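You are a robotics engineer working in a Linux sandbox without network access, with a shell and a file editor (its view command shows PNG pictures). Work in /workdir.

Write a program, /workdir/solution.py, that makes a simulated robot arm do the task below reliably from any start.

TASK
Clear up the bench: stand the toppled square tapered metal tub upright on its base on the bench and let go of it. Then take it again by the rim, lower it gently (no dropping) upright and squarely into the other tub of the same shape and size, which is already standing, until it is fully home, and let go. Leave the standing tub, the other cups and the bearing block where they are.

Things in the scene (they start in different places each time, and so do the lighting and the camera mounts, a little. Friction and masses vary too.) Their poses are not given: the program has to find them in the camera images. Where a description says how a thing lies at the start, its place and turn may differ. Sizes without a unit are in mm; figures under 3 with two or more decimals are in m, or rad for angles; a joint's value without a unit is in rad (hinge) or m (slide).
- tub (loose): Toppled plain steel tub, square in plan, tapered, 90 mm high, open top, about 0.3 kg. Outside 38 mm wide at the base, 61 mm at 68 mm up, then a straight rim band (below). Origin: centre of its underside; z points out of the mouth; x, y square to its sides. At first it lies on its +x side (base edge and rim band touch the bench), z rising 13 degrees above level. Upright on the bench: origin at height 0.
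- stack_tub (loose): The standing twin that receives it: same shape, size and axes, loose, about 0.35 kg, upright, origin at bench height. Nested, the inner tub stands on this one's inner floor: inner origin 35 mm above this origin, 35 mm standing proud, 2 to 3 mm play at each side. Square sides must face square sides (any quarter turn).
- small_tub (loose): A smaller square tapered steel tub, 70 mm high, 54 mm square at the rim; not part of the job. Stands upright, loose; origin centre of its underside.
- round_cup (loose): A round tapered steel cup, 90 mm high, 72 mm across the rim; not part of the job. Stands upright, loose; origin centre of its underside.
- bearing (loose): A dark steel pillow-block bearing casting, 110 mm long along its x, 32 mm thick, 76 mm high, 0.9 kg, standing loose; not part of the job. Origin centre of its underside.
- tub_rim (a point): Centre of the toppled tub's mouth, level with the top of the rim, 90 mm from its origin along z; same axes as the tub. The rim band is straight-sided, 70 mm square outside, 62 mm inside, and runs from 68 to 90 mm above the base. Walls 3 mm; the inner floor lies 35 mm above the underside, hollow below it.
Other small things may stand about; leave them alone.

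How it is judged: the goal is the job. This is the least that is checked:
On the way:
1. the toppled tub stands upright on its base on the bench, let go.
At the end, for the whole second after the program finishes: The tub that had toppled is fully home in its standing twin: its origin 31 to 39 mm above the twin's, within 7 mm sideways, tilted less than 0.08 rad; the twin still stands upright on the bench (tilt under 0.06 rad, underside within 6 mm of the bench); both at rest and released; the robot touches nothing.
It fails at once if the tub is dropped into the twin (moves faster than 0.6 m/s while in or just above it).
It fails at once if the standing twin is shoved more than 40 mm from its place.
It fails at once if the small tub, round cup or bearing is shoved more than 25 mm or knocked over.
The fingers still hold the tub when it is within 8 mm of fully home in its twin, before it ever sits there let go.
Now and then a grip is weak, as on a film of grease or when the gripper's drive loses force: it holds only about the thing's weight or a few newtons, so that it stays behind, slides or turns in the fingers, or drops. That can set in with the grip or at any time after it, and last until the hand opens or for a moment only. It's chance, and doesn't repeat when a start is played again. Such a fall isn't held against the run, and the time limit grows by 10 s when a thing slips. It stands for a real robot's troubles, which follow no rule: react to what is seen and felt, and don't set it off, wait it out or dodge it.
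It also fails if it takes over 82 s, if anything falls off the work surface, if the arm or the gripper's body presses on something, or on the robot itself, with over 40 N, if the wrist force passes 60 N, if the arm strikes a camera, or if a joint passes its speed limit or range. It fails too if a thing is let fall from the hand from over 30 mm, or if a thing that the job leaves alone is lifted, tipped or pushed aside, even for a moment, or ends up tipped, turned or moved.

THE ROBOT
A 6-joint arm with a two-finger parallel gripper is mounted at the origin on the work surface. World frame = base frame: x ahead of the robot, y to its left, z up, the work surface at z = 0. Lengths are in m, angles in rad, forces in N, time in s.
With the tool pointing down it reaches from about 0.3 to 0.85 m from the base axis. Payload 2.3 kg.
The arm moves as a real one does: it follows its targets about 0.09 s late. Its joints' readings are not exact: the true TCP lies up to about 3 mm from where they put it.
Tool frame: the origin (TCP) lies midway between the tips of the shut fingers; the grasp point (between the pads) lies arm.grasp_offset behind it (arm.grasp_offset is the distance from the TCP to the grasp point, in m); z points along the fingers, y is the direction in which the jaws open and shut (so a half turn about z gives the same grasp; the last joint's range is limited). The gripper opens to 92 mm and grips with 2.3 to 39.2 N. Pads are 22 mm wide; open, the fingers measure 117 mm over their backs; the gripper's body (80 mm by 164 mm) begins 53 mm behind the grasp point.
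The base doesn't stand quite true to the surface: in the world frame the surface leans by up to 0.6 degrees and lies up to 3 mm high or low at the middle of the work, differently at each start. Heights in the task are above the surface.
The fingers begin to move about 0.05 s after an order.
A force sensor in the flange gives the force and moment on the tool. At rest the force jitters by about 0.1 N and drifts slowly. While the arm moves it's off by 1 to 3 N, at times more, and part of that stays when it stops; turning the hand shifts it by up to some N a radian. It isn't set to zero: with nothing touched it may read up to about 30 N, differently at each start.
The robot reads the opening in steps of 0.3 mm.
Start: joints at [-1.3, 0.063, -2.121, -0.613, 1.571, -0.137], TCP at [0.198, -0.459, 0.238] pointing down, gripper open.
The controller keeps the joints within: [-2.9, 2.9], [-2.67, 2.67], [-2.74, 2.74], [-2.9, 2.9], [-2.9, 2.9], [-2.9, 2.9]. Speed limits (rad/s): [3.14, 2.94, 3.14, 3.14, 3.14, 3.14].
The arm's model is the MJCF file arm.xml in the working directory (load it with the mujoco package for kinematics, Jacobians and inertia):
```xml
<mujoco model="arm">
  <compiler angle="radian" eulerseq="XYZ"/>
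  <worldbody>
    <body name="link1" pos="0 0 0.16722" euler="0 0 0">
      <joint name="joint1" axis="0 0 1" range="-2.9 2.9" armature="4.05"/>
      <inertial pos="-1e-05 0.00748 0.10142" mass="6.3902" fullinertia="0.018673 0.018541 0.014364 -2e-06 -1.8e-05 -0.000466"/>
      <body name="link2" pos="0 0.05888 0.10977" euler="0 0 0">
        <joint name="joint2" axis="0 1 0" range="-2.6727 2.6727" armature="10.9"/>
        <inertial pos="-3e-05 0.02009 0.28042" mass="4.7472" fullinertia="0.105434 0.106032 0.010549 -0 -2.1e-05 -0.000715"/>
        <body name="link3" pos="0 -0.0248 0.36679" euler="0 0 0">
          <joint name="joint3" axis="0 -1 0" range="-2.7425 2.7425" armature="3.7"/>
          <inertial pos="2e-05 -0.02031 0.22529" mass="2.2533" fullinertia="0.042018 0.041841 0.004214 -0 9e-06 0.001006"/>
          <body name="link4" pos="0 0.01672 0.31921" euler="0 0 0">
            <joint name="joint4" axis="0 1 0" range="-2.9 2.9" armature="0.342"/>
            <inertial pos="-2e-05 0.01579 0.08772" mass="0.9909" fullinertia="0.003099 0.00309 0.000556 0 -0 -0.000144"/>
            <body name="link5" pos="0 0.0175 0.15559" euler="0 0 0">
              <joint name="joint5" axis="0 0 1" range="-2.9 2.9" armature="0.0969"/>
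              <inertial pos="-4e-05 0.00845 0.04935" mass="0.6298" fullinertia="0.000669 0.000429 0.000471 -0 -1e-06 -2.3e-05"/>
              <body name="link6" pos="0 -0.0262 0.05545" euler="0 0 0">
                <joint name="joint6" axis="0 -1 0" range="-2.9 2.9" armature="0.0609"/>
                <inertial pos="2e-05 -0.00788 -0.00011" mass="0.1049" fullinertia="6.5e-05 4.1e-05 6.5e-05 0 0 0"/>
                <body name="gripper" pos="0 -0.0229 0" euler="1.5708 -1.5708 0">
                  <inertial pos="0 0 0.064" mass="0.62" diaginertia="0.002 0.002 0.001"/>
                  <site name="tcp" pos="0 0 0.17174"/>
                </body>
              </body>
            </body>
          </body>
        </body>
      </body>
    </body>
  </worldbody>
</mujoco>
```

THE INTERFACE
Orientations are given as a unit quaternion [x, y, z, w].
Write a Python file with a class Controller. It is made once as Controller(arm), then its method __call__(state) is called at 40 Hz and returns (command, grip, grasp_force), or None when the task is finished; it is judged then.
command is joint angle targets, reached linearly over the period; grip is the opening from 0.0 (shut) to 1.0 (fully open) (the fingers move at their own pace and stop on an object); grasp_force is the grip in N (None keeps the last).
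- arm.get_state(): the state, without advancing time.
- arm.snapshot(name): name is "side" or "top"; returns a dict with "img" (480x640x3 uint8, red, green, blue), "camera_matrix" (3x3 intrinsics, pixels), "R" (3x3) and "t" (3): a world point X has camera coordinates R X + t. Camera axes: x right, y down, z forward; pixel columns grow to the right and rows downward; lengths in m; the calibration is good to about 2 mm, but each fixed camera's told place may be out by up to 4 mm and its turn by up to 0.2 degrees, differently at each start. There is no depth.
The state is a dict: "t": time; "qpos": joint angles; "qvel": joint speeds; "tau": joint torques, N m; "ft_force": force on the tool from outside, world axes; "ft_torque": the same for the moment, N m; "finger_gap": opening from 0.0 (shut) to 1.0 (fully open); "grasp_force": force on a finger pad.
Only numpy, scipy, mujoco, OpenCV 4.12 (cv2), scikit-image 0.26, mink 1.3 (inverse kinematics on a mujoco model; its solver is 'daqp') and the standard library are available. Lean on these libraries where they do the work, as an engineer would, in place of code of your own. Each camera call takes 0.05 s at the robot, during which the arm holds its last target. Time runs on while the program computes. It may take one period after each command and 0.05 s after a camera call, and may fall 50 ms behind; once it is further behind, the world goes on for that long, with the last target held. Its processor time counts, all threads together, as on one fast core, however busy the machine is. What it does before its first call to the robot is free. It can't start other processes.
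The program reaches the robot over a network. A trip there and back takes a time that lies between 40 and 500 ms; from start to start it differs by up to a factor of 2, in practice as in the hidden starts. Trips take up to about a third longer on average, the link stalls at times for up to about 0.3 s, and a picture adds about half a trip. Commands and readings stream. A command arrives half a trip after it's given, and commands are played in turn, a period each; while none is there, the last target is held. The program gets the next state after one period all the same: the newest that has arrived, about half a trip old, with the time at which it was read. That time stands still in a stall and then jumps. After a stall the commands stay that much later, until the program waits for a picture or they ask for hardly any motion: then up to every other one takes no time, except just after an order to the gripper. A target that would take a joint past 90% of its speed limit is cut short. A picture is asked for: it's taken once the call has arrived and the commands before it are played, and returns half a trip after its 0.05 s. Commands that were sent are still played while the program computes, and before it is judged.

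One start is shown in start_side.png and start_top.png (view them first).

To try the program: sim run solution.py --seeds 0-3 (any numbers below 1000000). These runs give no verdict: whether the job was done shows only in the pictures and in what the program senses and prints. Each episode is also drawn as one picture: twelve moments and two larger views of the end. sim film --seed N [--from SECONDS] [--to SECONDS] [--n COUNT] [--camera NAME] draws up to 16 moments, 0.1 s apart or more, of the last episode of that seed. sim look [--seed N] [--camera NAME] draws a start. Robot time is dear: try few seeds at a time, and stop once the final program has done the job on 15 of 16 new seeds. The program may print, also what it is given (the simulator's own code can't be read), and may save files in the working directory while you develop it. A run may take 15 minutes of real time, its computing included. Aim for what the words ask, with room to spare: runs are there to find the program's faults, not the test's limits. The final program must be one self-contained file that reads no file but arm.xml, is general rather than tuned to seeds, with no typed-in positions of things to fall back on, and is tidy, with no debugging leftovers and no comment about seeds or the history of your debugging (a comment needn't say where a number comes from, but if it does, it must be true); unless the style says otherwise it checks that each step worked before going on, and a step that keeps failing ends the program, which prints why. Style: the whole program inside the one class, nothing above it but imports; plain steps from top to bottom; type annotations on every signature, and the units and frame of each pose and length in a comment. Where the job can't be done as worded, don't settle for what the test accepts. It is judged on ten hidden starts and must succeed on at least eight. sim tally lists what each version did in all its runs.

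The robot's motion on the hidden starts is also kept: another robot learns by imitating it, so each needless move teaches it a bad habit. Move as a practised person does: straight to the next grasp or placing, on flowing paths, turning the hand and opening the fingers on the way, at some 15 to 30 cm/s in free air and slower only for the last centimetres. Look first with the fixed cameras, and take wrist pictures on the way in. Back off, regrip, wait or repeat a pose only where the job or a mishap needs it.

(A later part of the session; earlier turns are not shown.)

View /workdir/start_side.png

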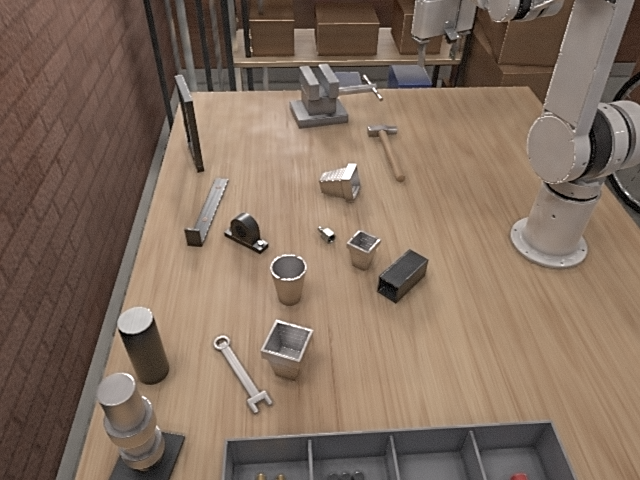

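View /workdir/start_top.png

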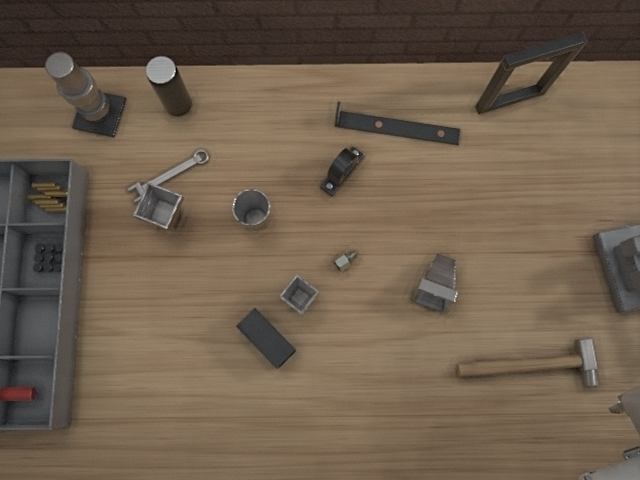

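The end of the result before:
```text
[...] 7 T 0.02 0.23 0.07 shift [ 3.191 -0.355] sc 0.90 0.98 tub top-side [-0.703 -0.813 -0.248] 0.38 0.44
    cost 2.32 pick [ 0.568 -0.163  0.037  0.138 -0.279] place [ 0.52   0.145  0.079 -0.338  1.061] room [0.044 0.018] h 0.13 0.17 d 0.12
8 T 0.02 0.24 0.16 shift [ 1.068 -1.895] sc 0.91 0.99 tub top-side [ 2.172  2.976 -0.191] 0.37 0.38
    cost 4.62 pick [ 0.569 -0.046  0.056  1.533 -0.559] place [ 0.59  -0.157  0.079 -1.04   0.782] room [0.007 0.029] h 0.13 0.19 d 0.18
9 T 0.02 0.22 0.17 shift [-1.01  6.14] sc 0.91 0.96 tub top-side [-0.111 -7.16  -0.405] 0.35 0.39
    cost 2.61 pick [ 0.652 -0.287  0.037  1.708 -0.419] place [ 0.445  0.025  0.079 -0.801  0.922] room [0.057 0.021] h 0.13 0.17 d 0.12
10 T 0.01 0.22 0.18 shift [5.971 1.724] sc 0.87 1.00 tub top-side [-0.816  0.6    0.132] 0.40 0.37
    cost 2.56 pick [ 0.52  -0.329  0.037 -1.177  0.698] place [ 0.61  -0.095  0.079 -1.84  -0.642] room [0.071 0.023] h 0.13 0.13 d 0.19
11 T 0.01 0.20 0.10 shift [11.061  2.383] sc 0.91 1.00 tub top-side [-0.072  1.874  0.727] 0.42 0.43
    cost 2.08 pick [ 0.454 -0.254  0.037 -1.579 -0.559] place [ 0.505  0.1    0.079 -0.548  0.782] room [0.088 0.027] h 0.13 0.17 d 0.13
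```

View /workdir/pics/z.png

View /workdir/pics/c.png

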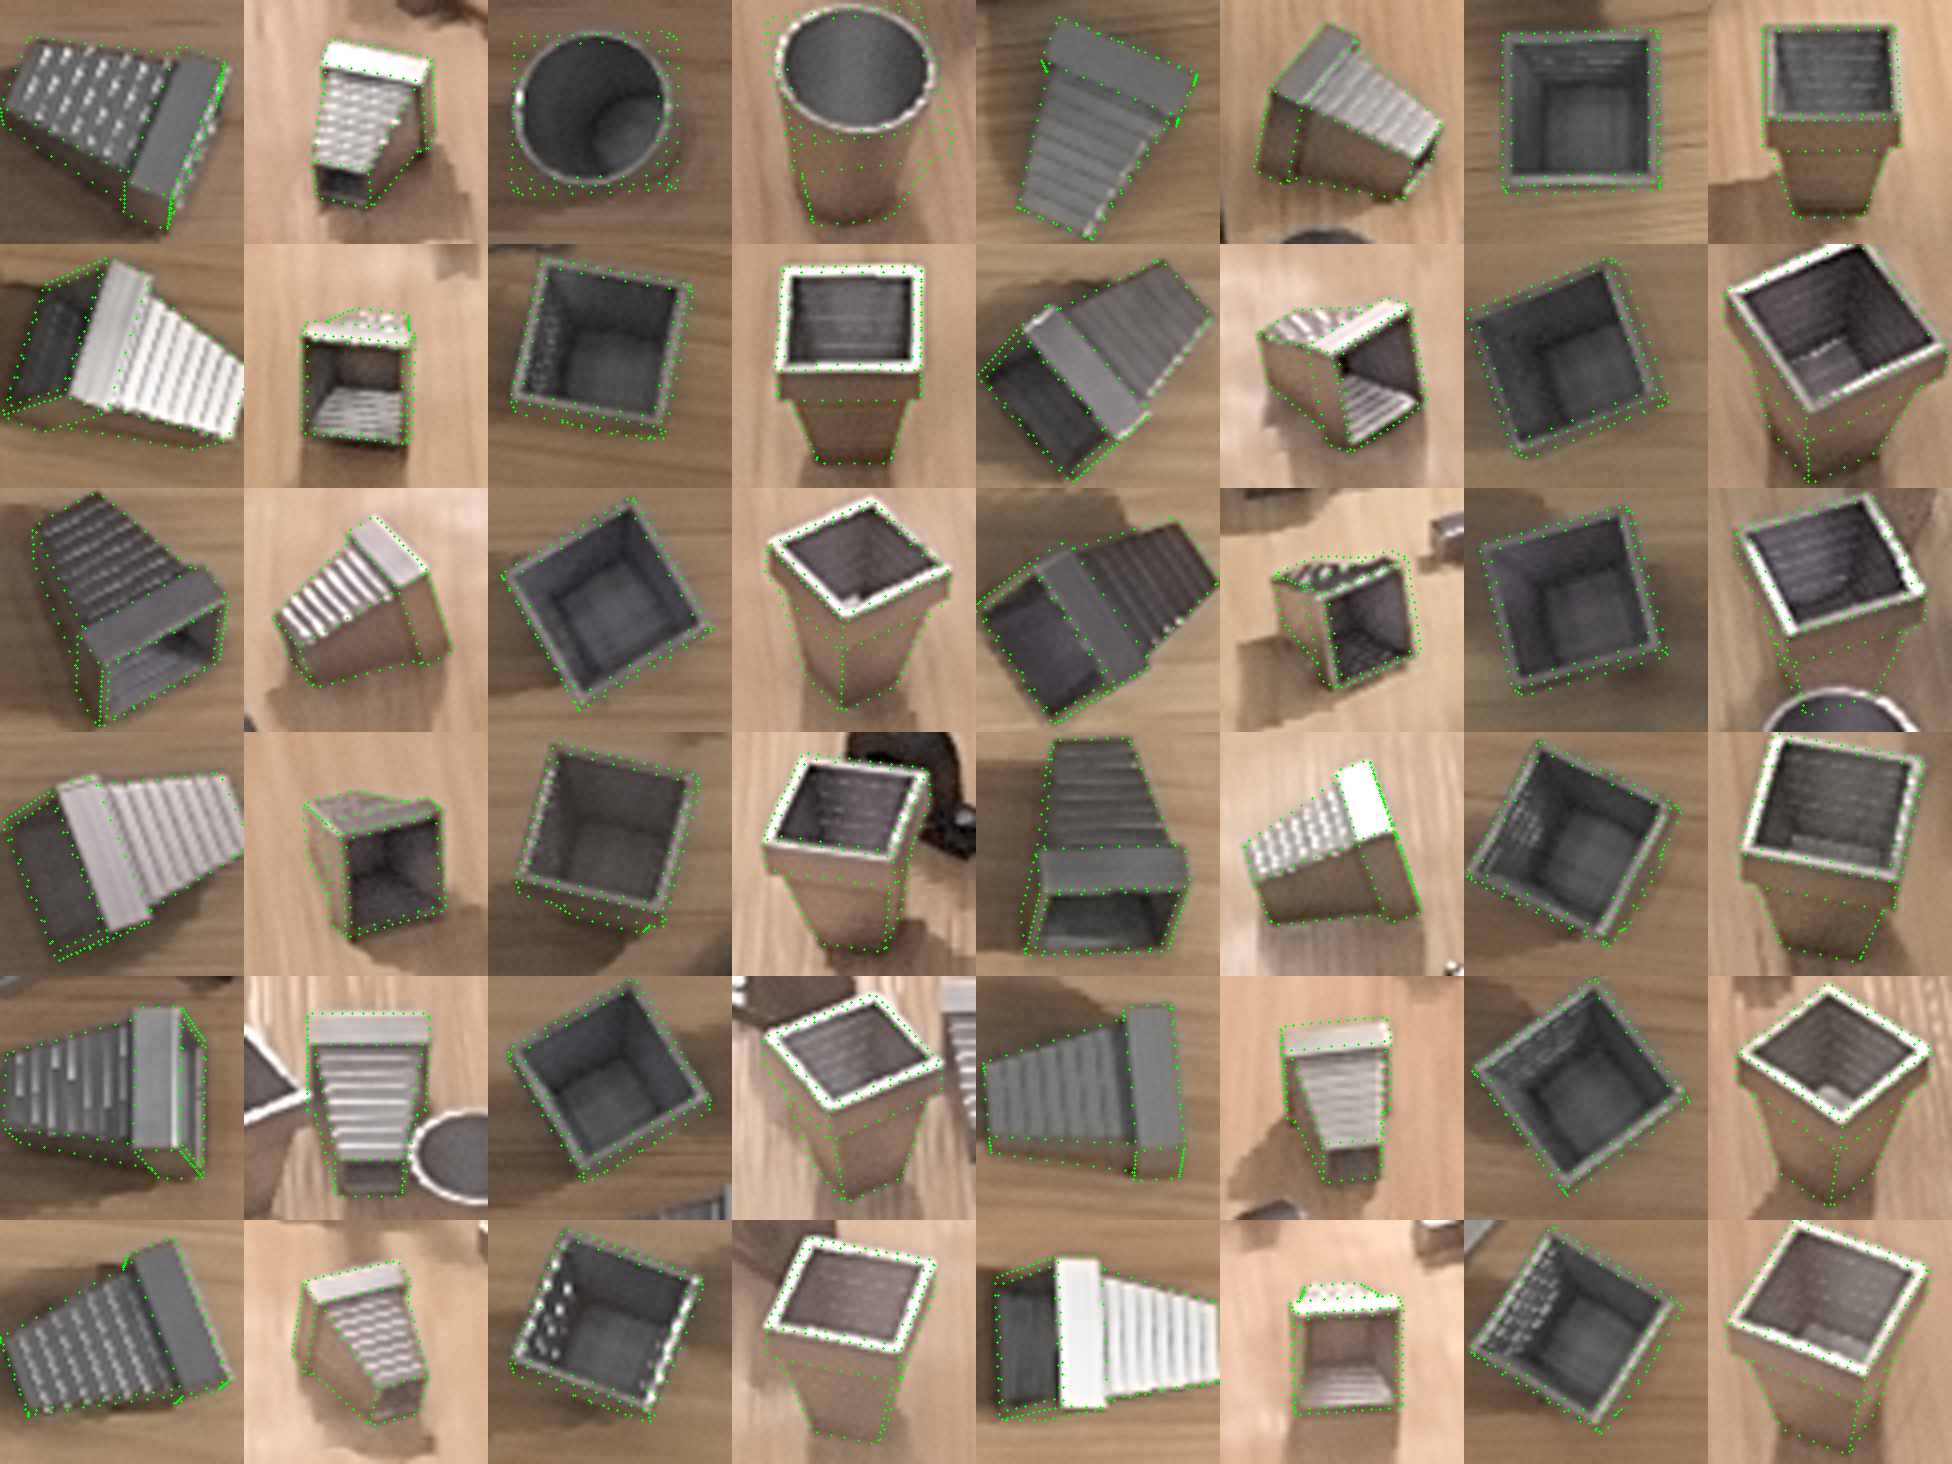

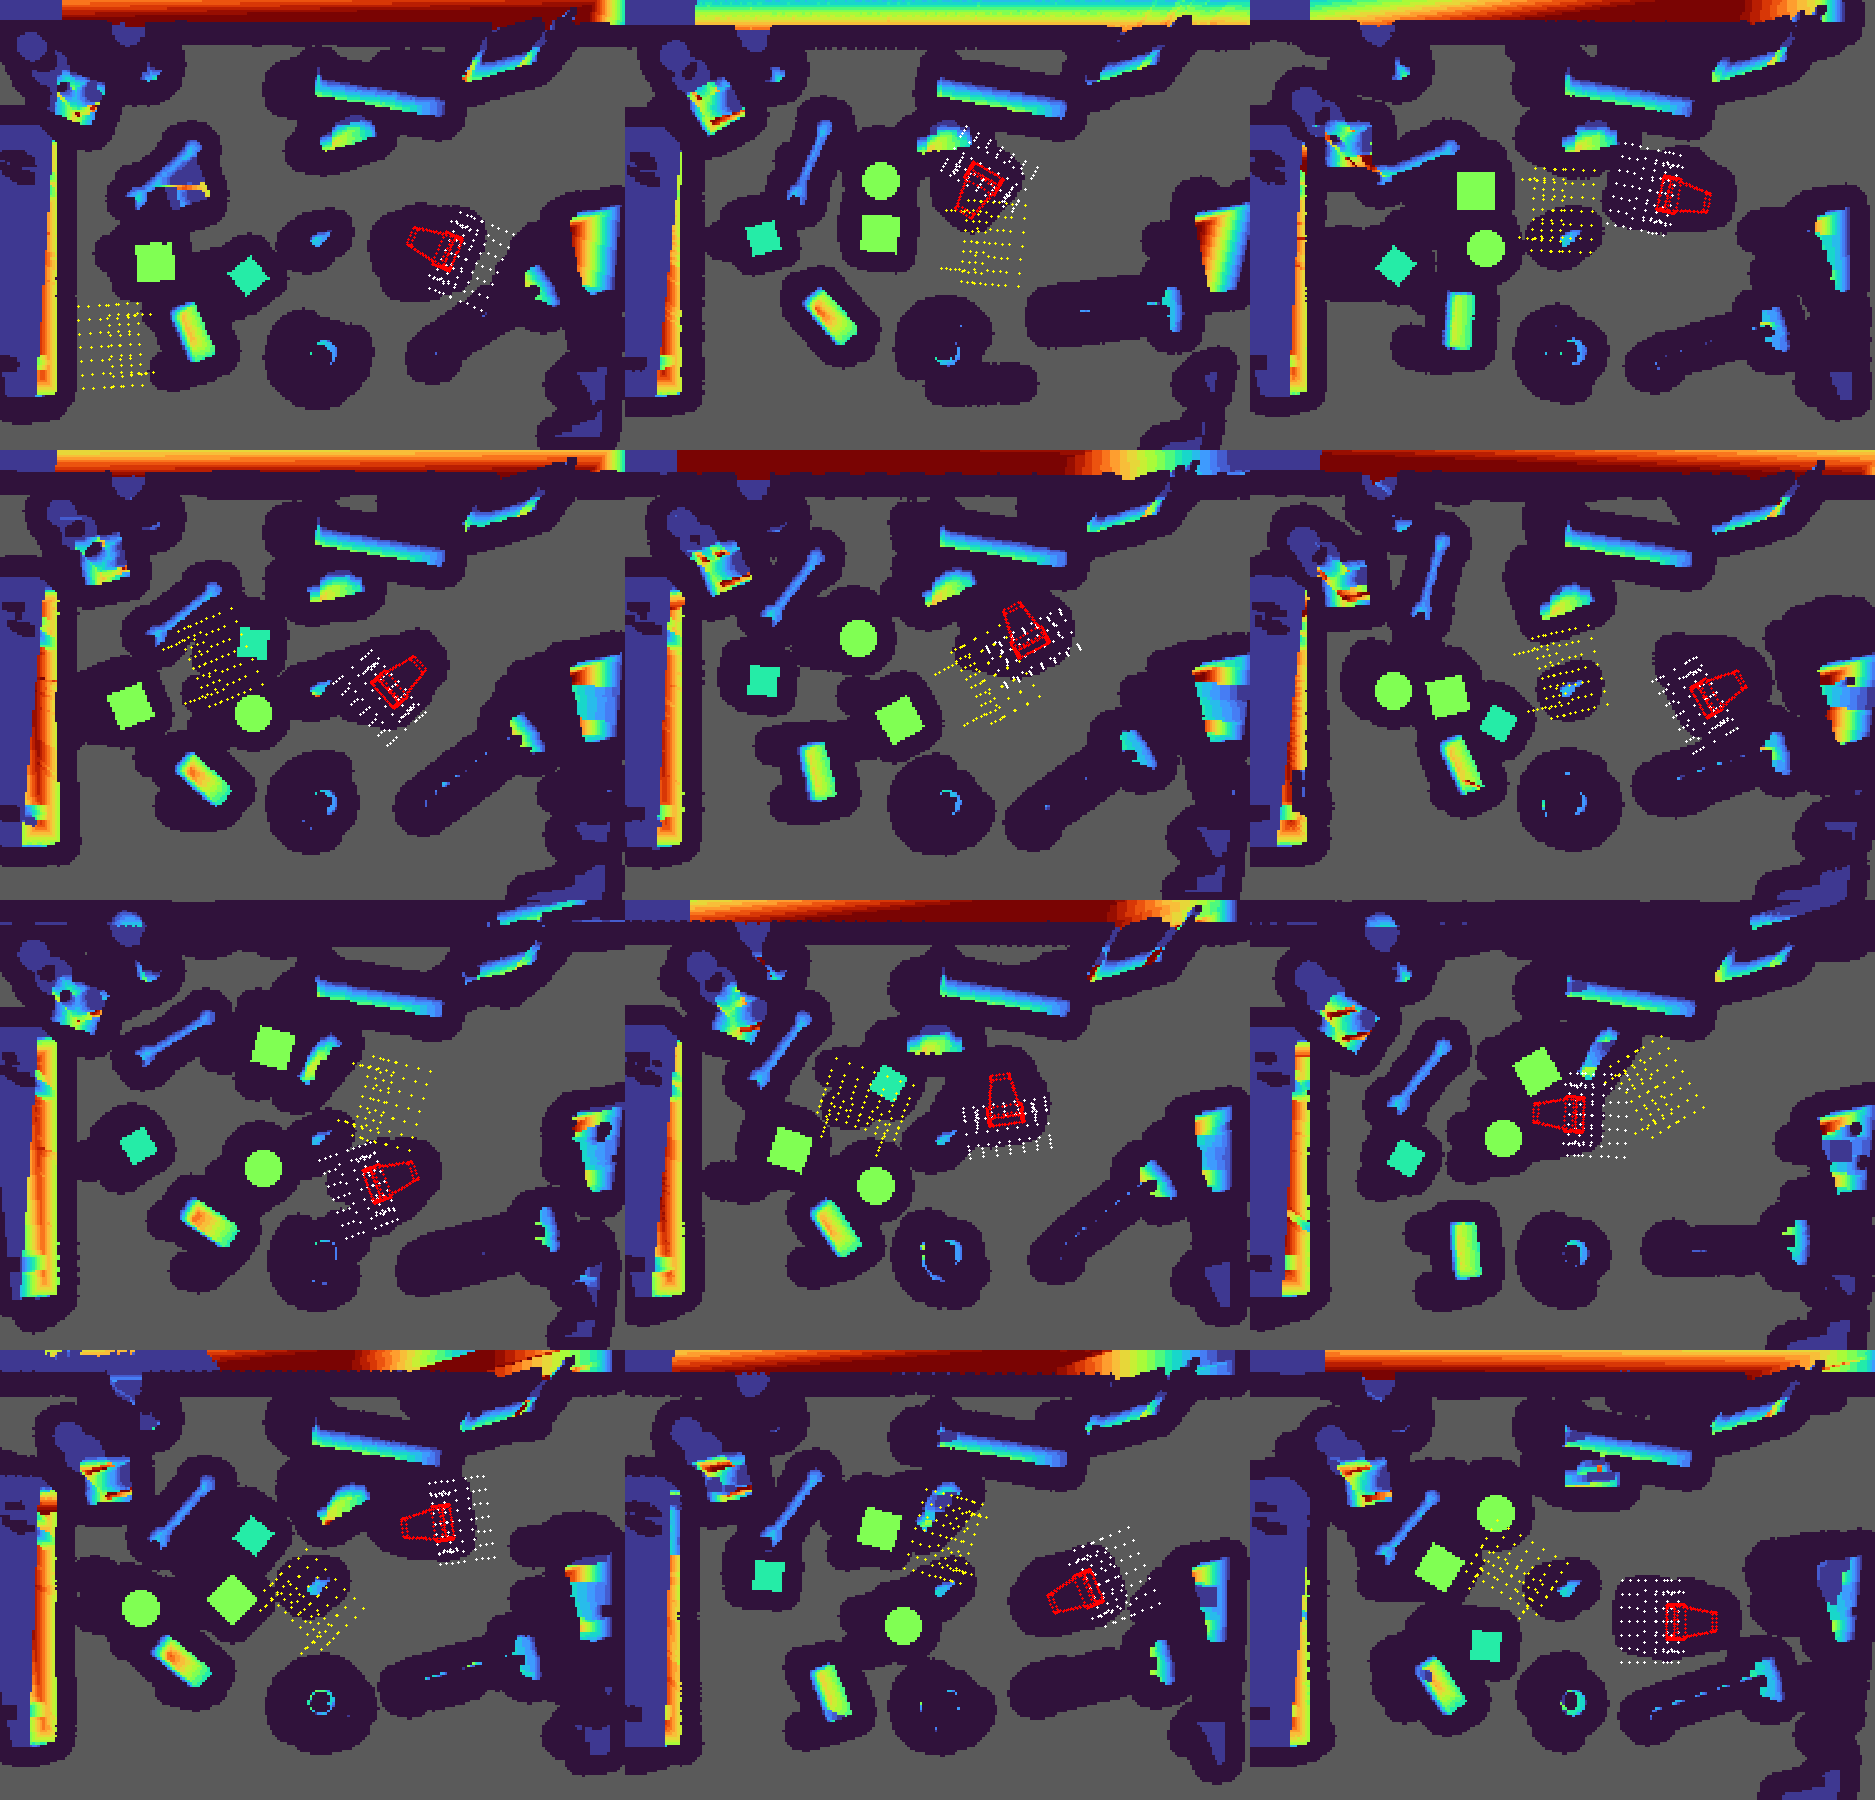

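```bash
cd /workdir; cat > dev/ed1.py <<'E'
import re
s=open('solution.py').read()
def rep(a,b):
    global s
    assert s.count(a)==1,(s.count(a),a)
    s=s.replace(a,b)
def repf(name,new):
    global s
    m=re.search(r'    def '+name+r'\(.*?(?=\n    def |\n    # -----|\Z)',s,re.S); assert m,name
    s=s[:m.start()]+new.strip('\n')+'\n'+s[m.end():]
E
cat > dev/e.py <<'E'
exec(open('dev/ed1.py').read())
repf('find_rim','''
    def find_rim(self, width: float, height: float, square: bool) -> tuple[np.ndarray, float]:
        """Pose of the best match for the mouth of a standing vessel, and how well it matches (up to 1)."""
        top, side = (self.on_plane(view.steel, view, height) for view in self.views)
        offsets = np.dstack(np.mgrid[-13:14, -13:14]) * self.CELL
        corners = np.linalg.norm(offsets, axis=2) > 0.53 * width  # what tells a square from a circle
        matches = []
        for yaw in np.radians(np.arange(0, 90, 6)) if square else [0.0]:
            outside = self.outline_distance(offsets, width, yaw, square)
            inner = (-outside / 0.004).clip(0, 1) * (1 + 12 * corners)
            outer = (1 - np.abs(outside - 0.006) / 0.006).clip(0)
            kernel = inner / inner.sum() - outer / outer.sum()
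            # The side picture may be some cells off, so its best match nearby counts.
            match = 0.75 * cv2.filter2D(top, -1, kernel) + 0.25 * cv2.dilate(cv2.filter2D(side, -1, kernel), np.ones((5, 5)))
            cell = np.unravel_index((match * self.in_reach).argmax(), match.shape)
            matches.append((match[cell], np.r_[self.grid[cell], height, yaw, 0.0]))
        score, pose = max(matches, key=self.first)
        return pose, score
''')
repf('find_toppled','''
    def find_toppled(self) -> tuple[np.ndarray, float]:
        """Pose of the tub lying on its side, and how well it matches the top picture (up to 1)."""
        steel = self.on_plane(self.views[0].steel, self.views[0], 0.055)
        steel *= np.linalg.norm(self.grid - self.twin[:2], axis=2) > 0.05
        matches = self.match_blobs(steel, self.toppled_match, self.LYING_HEIGHT, self.LYING_LEAN, 0.018)
        score, pose = max(matches, key=self.first, default=(0.0, self.twin))
        return self.fit_tub(pose, [0.007, 0.007, 0, 0.15, 0])[0], score

    def match_blobs(self, layer: np.ndarray, match: Callable[[np.ndarray], np.ndarray],
                    height: float, lean: float, ahead: float) -> list[tuple[float, np.ndarray]]:
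        """The best score and pose at each blob of a bench map. ahead: m, from a blob's middle to the pose."""
        blobs = cv2.GaussianBlur(layer, (0, 0), 3)
        peaks = (blobs == ndimage.maximum_filter(blobs, 9)) & (blobs > 0.45) & (blobs < 0.999) & self.in_reach
        trials = np.array([[dx + ahead * np.cos(yaw), dy + ahead * np.sin(yaw), height, yaw, lean]
                           for yaw in np.radians(np.arange(-180, 180, 15))
                           for dx, dy in itertools.product(np.linspace(-0.014, 0.014, 5), repeat=2)])
        nudges = np.array([[dx, dy, 0, turn, 0] for dx, dy in itertools.product(np.linspace(-0.006, 0.006, 5), repeat=2)
                           for turn in np.linspace(-0.2, 0.2, 7)])
        matches = []
        for peak in self.grid[peaks]:
            pose = np.r_[peak, 0, 0, 0]
            for steps in (trials, nudges):
                scores = match(pose + steps)
                pose = pose + steps[scores.argmax()]
            matches.append((scores.max(), pose))
        return matches

    def bearing_match(self, poses: np.ndarray) -> np.ndarray:
        """For each pose of its underside: would the whole bearing lie within dark or grey parts of the pictures?"""
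        profile = [(x, 0.006) for x in np.linspace(-0.052, 0.052, 9)]  # m, (along, up): the foot, then the housing
        profile += [(0.029 * np.cos(angle), 0.044 + 0.029 * np.sin(angle)) for angle in np.linspace(0, np.pi, 5)]
        points = self.to_world(np.array([[x, y, z] for x, z in profile for y in (-0.014, 0.014)]), poses)
        top, side = (self.sample(view.metal, view, points).mean(axis=1) for view in self.views)
        return 0.75 * top + 0.25 * side
''')
rep("import Generator","import Callable, Generator")
rep("        return SimpleNamespace(eye=eye, matrix=shot[\"camera_matrix\"] @ shot[\"R\"], steel=steel, light=light, slopes=slopes)",
"        return SimpleNamespace(eye=eye, matrix=shot[\"camera_matrix\"] @ shot[\"R\"], steel=steel, slopes=slopes,\n                               metal=np.maximum(steel, ((0.72 - light) / 0.4).clip(0, 1)))")
rep("((view.steel > 0.5) | (view.light < 0.42))","(view.metal > 0.6)")
rep("        top, side = self.views\n        grid = self.grid()\n","        top, side = self.views\n        grid = self.grid\n")
rep("self.sample(masks[0], top, np.dstack([grid, heights]))","self.on_plane(masks[0], top, 0.0)")
rep("self.sample(things.astype(np.uint8), top, np.dstack([grid, np.zeros(grid.shape[:2])]))","self.on_plane(things.astype(np.uint8), top, 0.0)")
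rep("        for pose, width, height, square in vessels:\n","""        # The bearing's shiny flanks break up its outline, so its shape is added wherever it could fit.
        for score, pose in self.match_blobs(self.on_plane(masks[0].astype(np.float32), top, 0.035), self.bearing_match, 0, 0, 0):
            along, across = np.moveaxis(np.abs((grid - pose[:2]) @ self.rotation(pose)[:2, :2]), -1, 0)
            if score > 0.65:
                heights = np.maximum(heights, (across < 0.019) * np.where(along < 0.036, 0.076, 0.025 * (along < 0.058)))
        for pose, width, height, square in vessels:
""")
repf('grid','''
    def on_plane(self, layer: np.ndarray, view: SimpleNamespace, height: float) -> np.ndarray:
        """A picture layer as a bench map, for things at one height above the bench."""
        return self.sample(layer, view, np.dstack([self.grid, np.full(self.MAP_SHAPE[:2], height)]))
''')
rep("self.grid()[::3","self.grid[::3")
rep("        self.grip, self.force = 1.0","""        self.grid = self.MAP_CORNER[:2] + self.CELL * np.dstack(np.indices(self.MAP_SHAPE[:2]))  # m, world x, y
        self.in_reach = np.abs(np.linalg.norm(self.grid, axis=2) - 0.575) < 0.275
        self.grip, self.force = 1.0""")
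rep("""            if seen.any():
""","""            # Outer edges that almost coincide with the rim in the picture would only bias the fit.
            pixels = self.project(view, points)
            rim = cv2.convexHull(self.project(view, self.to_world(self.RIM_CORNERS, tub)).astype(np.float32))
            apart = np.array([abs(cv2.pointPolygonTest(rim, tuple(pixel), True)) > 3.5 for pixel in pixels])
            seen &= apart | self.on_rim
            if seen.any():
""")
rep("self.project(view, points[seen])","pixels[seen]")
rep("    LYING_LEAN =","    RIM_CORNERS = np.array([[1, 1, 0], [1, -1, 0], [-1, -1, 0], [-1, 1, 0]]) * 0.035 + [0, 0, 0.011]  # m, tub frame\n    LYING_LEAN =")
rep("        self.hand_points = self","        self.on_rim = self.edge_points[:, 2] > 0.0109\n        self.hand_points = self")
rep("self.edge_points[self.edge_weights > 1][::2]","self.edge_points[self.on_rim][::4]")
rep("12, 2.0),  # rim, outside","12, 1.0),  # rim, outside")
rep("6, 1.0),  # rim, inside","12, 1.0),  # rim, inside")
rep("""            total += (across / (across + 0.12)).mean(axis=2) @ weights""","""            total += (across / (across + 0.12)).reshape(len(poses), -1) @ weights.ravel()""")
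rep("self.edge_weights[seen] * length / length.max()","self.edge_weights[seen] * length[:, None] / length.max()")
rep("# from, to, number of points, weight","# from, to, number of points, weights of brightness and of colour")
s=s.replace("12, 1.0),  # rim, inside","12, (1.5, 0)),  # rim, inside").replace("12, 1.0),  # rim, outside","12, (0.8, 1.5)),  # rim, outside").replace(", 1.0),  # ",", (0.8, 0.6)),  # ").replace("5, 1.0)]","5, (0.8, 0.6))]")
rep("3 * ((0.025 - room).clip(0) / 0.02) ** 3","0.6 * (0.04 - room).clip(0) / 0.04 + 3 * ((0.025 - room).clip(0) / 0.017) ** 3")
rep("5 * to_twin + 25 * (0.065 - room).clip(0)","4.5 * to_twin + 20 * (0.075 - room).clip(0)")
rep("order[:250]","order[:500]"); rep("> 0.028","> 0.035")
open('solution.py','w').write(s)
E
python dev/e.py; OMP_NUM_THREADS=1 python dev/off.py 0 12
```

View /workdir/pics/z.png

View /workdir/pics/c.png

```text
0 T 0.03 0.41 0.15 shift [-1.894 -1.4  ] sc 0.74 0.98 tub top-side [-3.383 -7.18  -1.925] 0.36 0.45
    cost 2.66 pick [ 0.495 -0.298  0.037 -1.966  0.559] place [ 0.61   0.04   0.079 -1.223 -0.782] room [0.061 0.039] h 0.13 0.15 d 0.17
1 T 0.03 0.48 0.05 shift [ 2.859 -3.365] sc 0.93 0.99 tub top-side [-0.156 -2.182 -0.9  ] 0.35 0.42
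    cost 2.82 pick [ 0.637 -0.117  0.056 -0.529  0.279] place [ 0.518 -0.055  0.079  1.48  -1.061] room [0.016 0.096] h 0.13 0.13 d 0.12
2 T 0.03 0.45 0.09 shift [1.025 1.316] sc 0.96 1.00 tub top-side [-1.972 -4.18  -0.233] 0.41 0.50
    cost 1.90 pick [ 0.609 -0.242  0.037 -1.794 -0.279] place [ 0.505 -0.14   0.079 -1.611  1.061] room [0.039 0.079] h 0.13 0.13 d 0.31
3 T 0.02 0.50 0.06 shift [3.356 5.369] sc 0.92 0.99 tub top-side [ 1.127 -0.554 -0.093] 0.38 0.46
    cost 2.69 pick [ 0.519 -0.181  0.037 -0.863 -0.14 ] place [ 0.415 -0.125  0.079 -1.172  1.201] room [0.055 0.065] h 0.13 0.13 d 0.47
4 T 0.02 0.47 0.17 shift [ 1.302 -2.7  ] sc 0.90 0.96 tub top-side [-0.821 -2.802 -0.357] 0.34 0.35
    cost 1.40 pick [ 0.613 -0.212  0.037  0.46  -0.14 ] place [ 0.505 -0.065  0.079 -1.058  1.201] room [0.095 0.074] h 0.13 0.13 d 0.12
5 T 0.03 0.45 0.05 shift [ 0.618 -0.85 ] sc 0.90 0.95 tub top-side [-3.813 -1.492 -2.348] 0.41 0.47
    cost 2.06 pick [ 0.5   -0.315  0.037 -1.065 -0.14 ] place [ 0.43  -0.095  0.079 -1.333  1.201] room [0.046 0.046] h 0.13 0.13 d 0.31
6 T 0.02 0.43 0.06 shift [0.038 0.203] sc 0.88 1.00 tub top-side [ 2.905 -0.012 -1.279] 0.37 0.41
    cost 1.49 pick [ 0.431 -0.158  0.037 -1.23  -0.419] place [ 0.61  -0.11   0.079 -1.822  0.922] room [0.044 0.04 ] h 0.13 0.13 d 0.19
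7 T 0.02 0.41 0.18 shift [ 2.203 -1.363] sc 0.91 0.99 tub top-side [-1.794 -1.996  0.197] 0.40 0.45
    cost 2.85 pick [ 0.568 -0.164  0.037  0.142 -0.279] place [ 0.46  -0.11   0.079 -0.337  1.061] room [0.044 0.035] h 0.13 0.13 d 0.38
8 T 0.02 0.36 0.05 shift [-0.391 -3.243] sc 0.82 1.00 tub top-side [1.086 1.671 0.26 ] 0.38 0.38
    cost 4.40 pick [ 0.57  -0.046  0.056  1.538  0.   ] place [ 0.455 -0.037  0.079 -1.045  1.34 ] room [0.014 0.052] h 0.13 0.15 d 0.21
9 T 0.02 0.34 0.15 shift [-1.452  6.959] sc 0.87 0.96 tub top-side [-0.424 -6.521 -0.578] 0.34 0.39
    cost 2.60 pick [ 0.652 -0.287  0.037 -1.435  0.698] place [ 0.52  -0.14   0.079  0.766 -0.642] room [0.055 0.057] h 0.13 0.13 d 0.27
10 T 0.02 0.44 0.26 shift [5.643 2.247] sc 0.85 1.00 tub top-side [-1.186  0.706  0.133] 0.40 0.37
    cost 2.33 pick [ 0.52  -0.329  0.037 -1.176  0.559] place [ 0.61  -0.11   0.079  1.3   -0.782] room [0.071 0.051] h 0.13 0.13 d 0.20
11 T 0.02 0.42 0.11 shift [10.567  2.907] sc 0.88 1.00 tub top-side [0.589 2.219 0.622] 0.45 0.45
    cost 2.11 pick [ 0.454 -0.254  0.037 -1.575 -0.559] place [ 0.445 -0.095  0.079 -2.114  0.782] room [0.047 0.061] h 0.13 0.13 d 0.33
```

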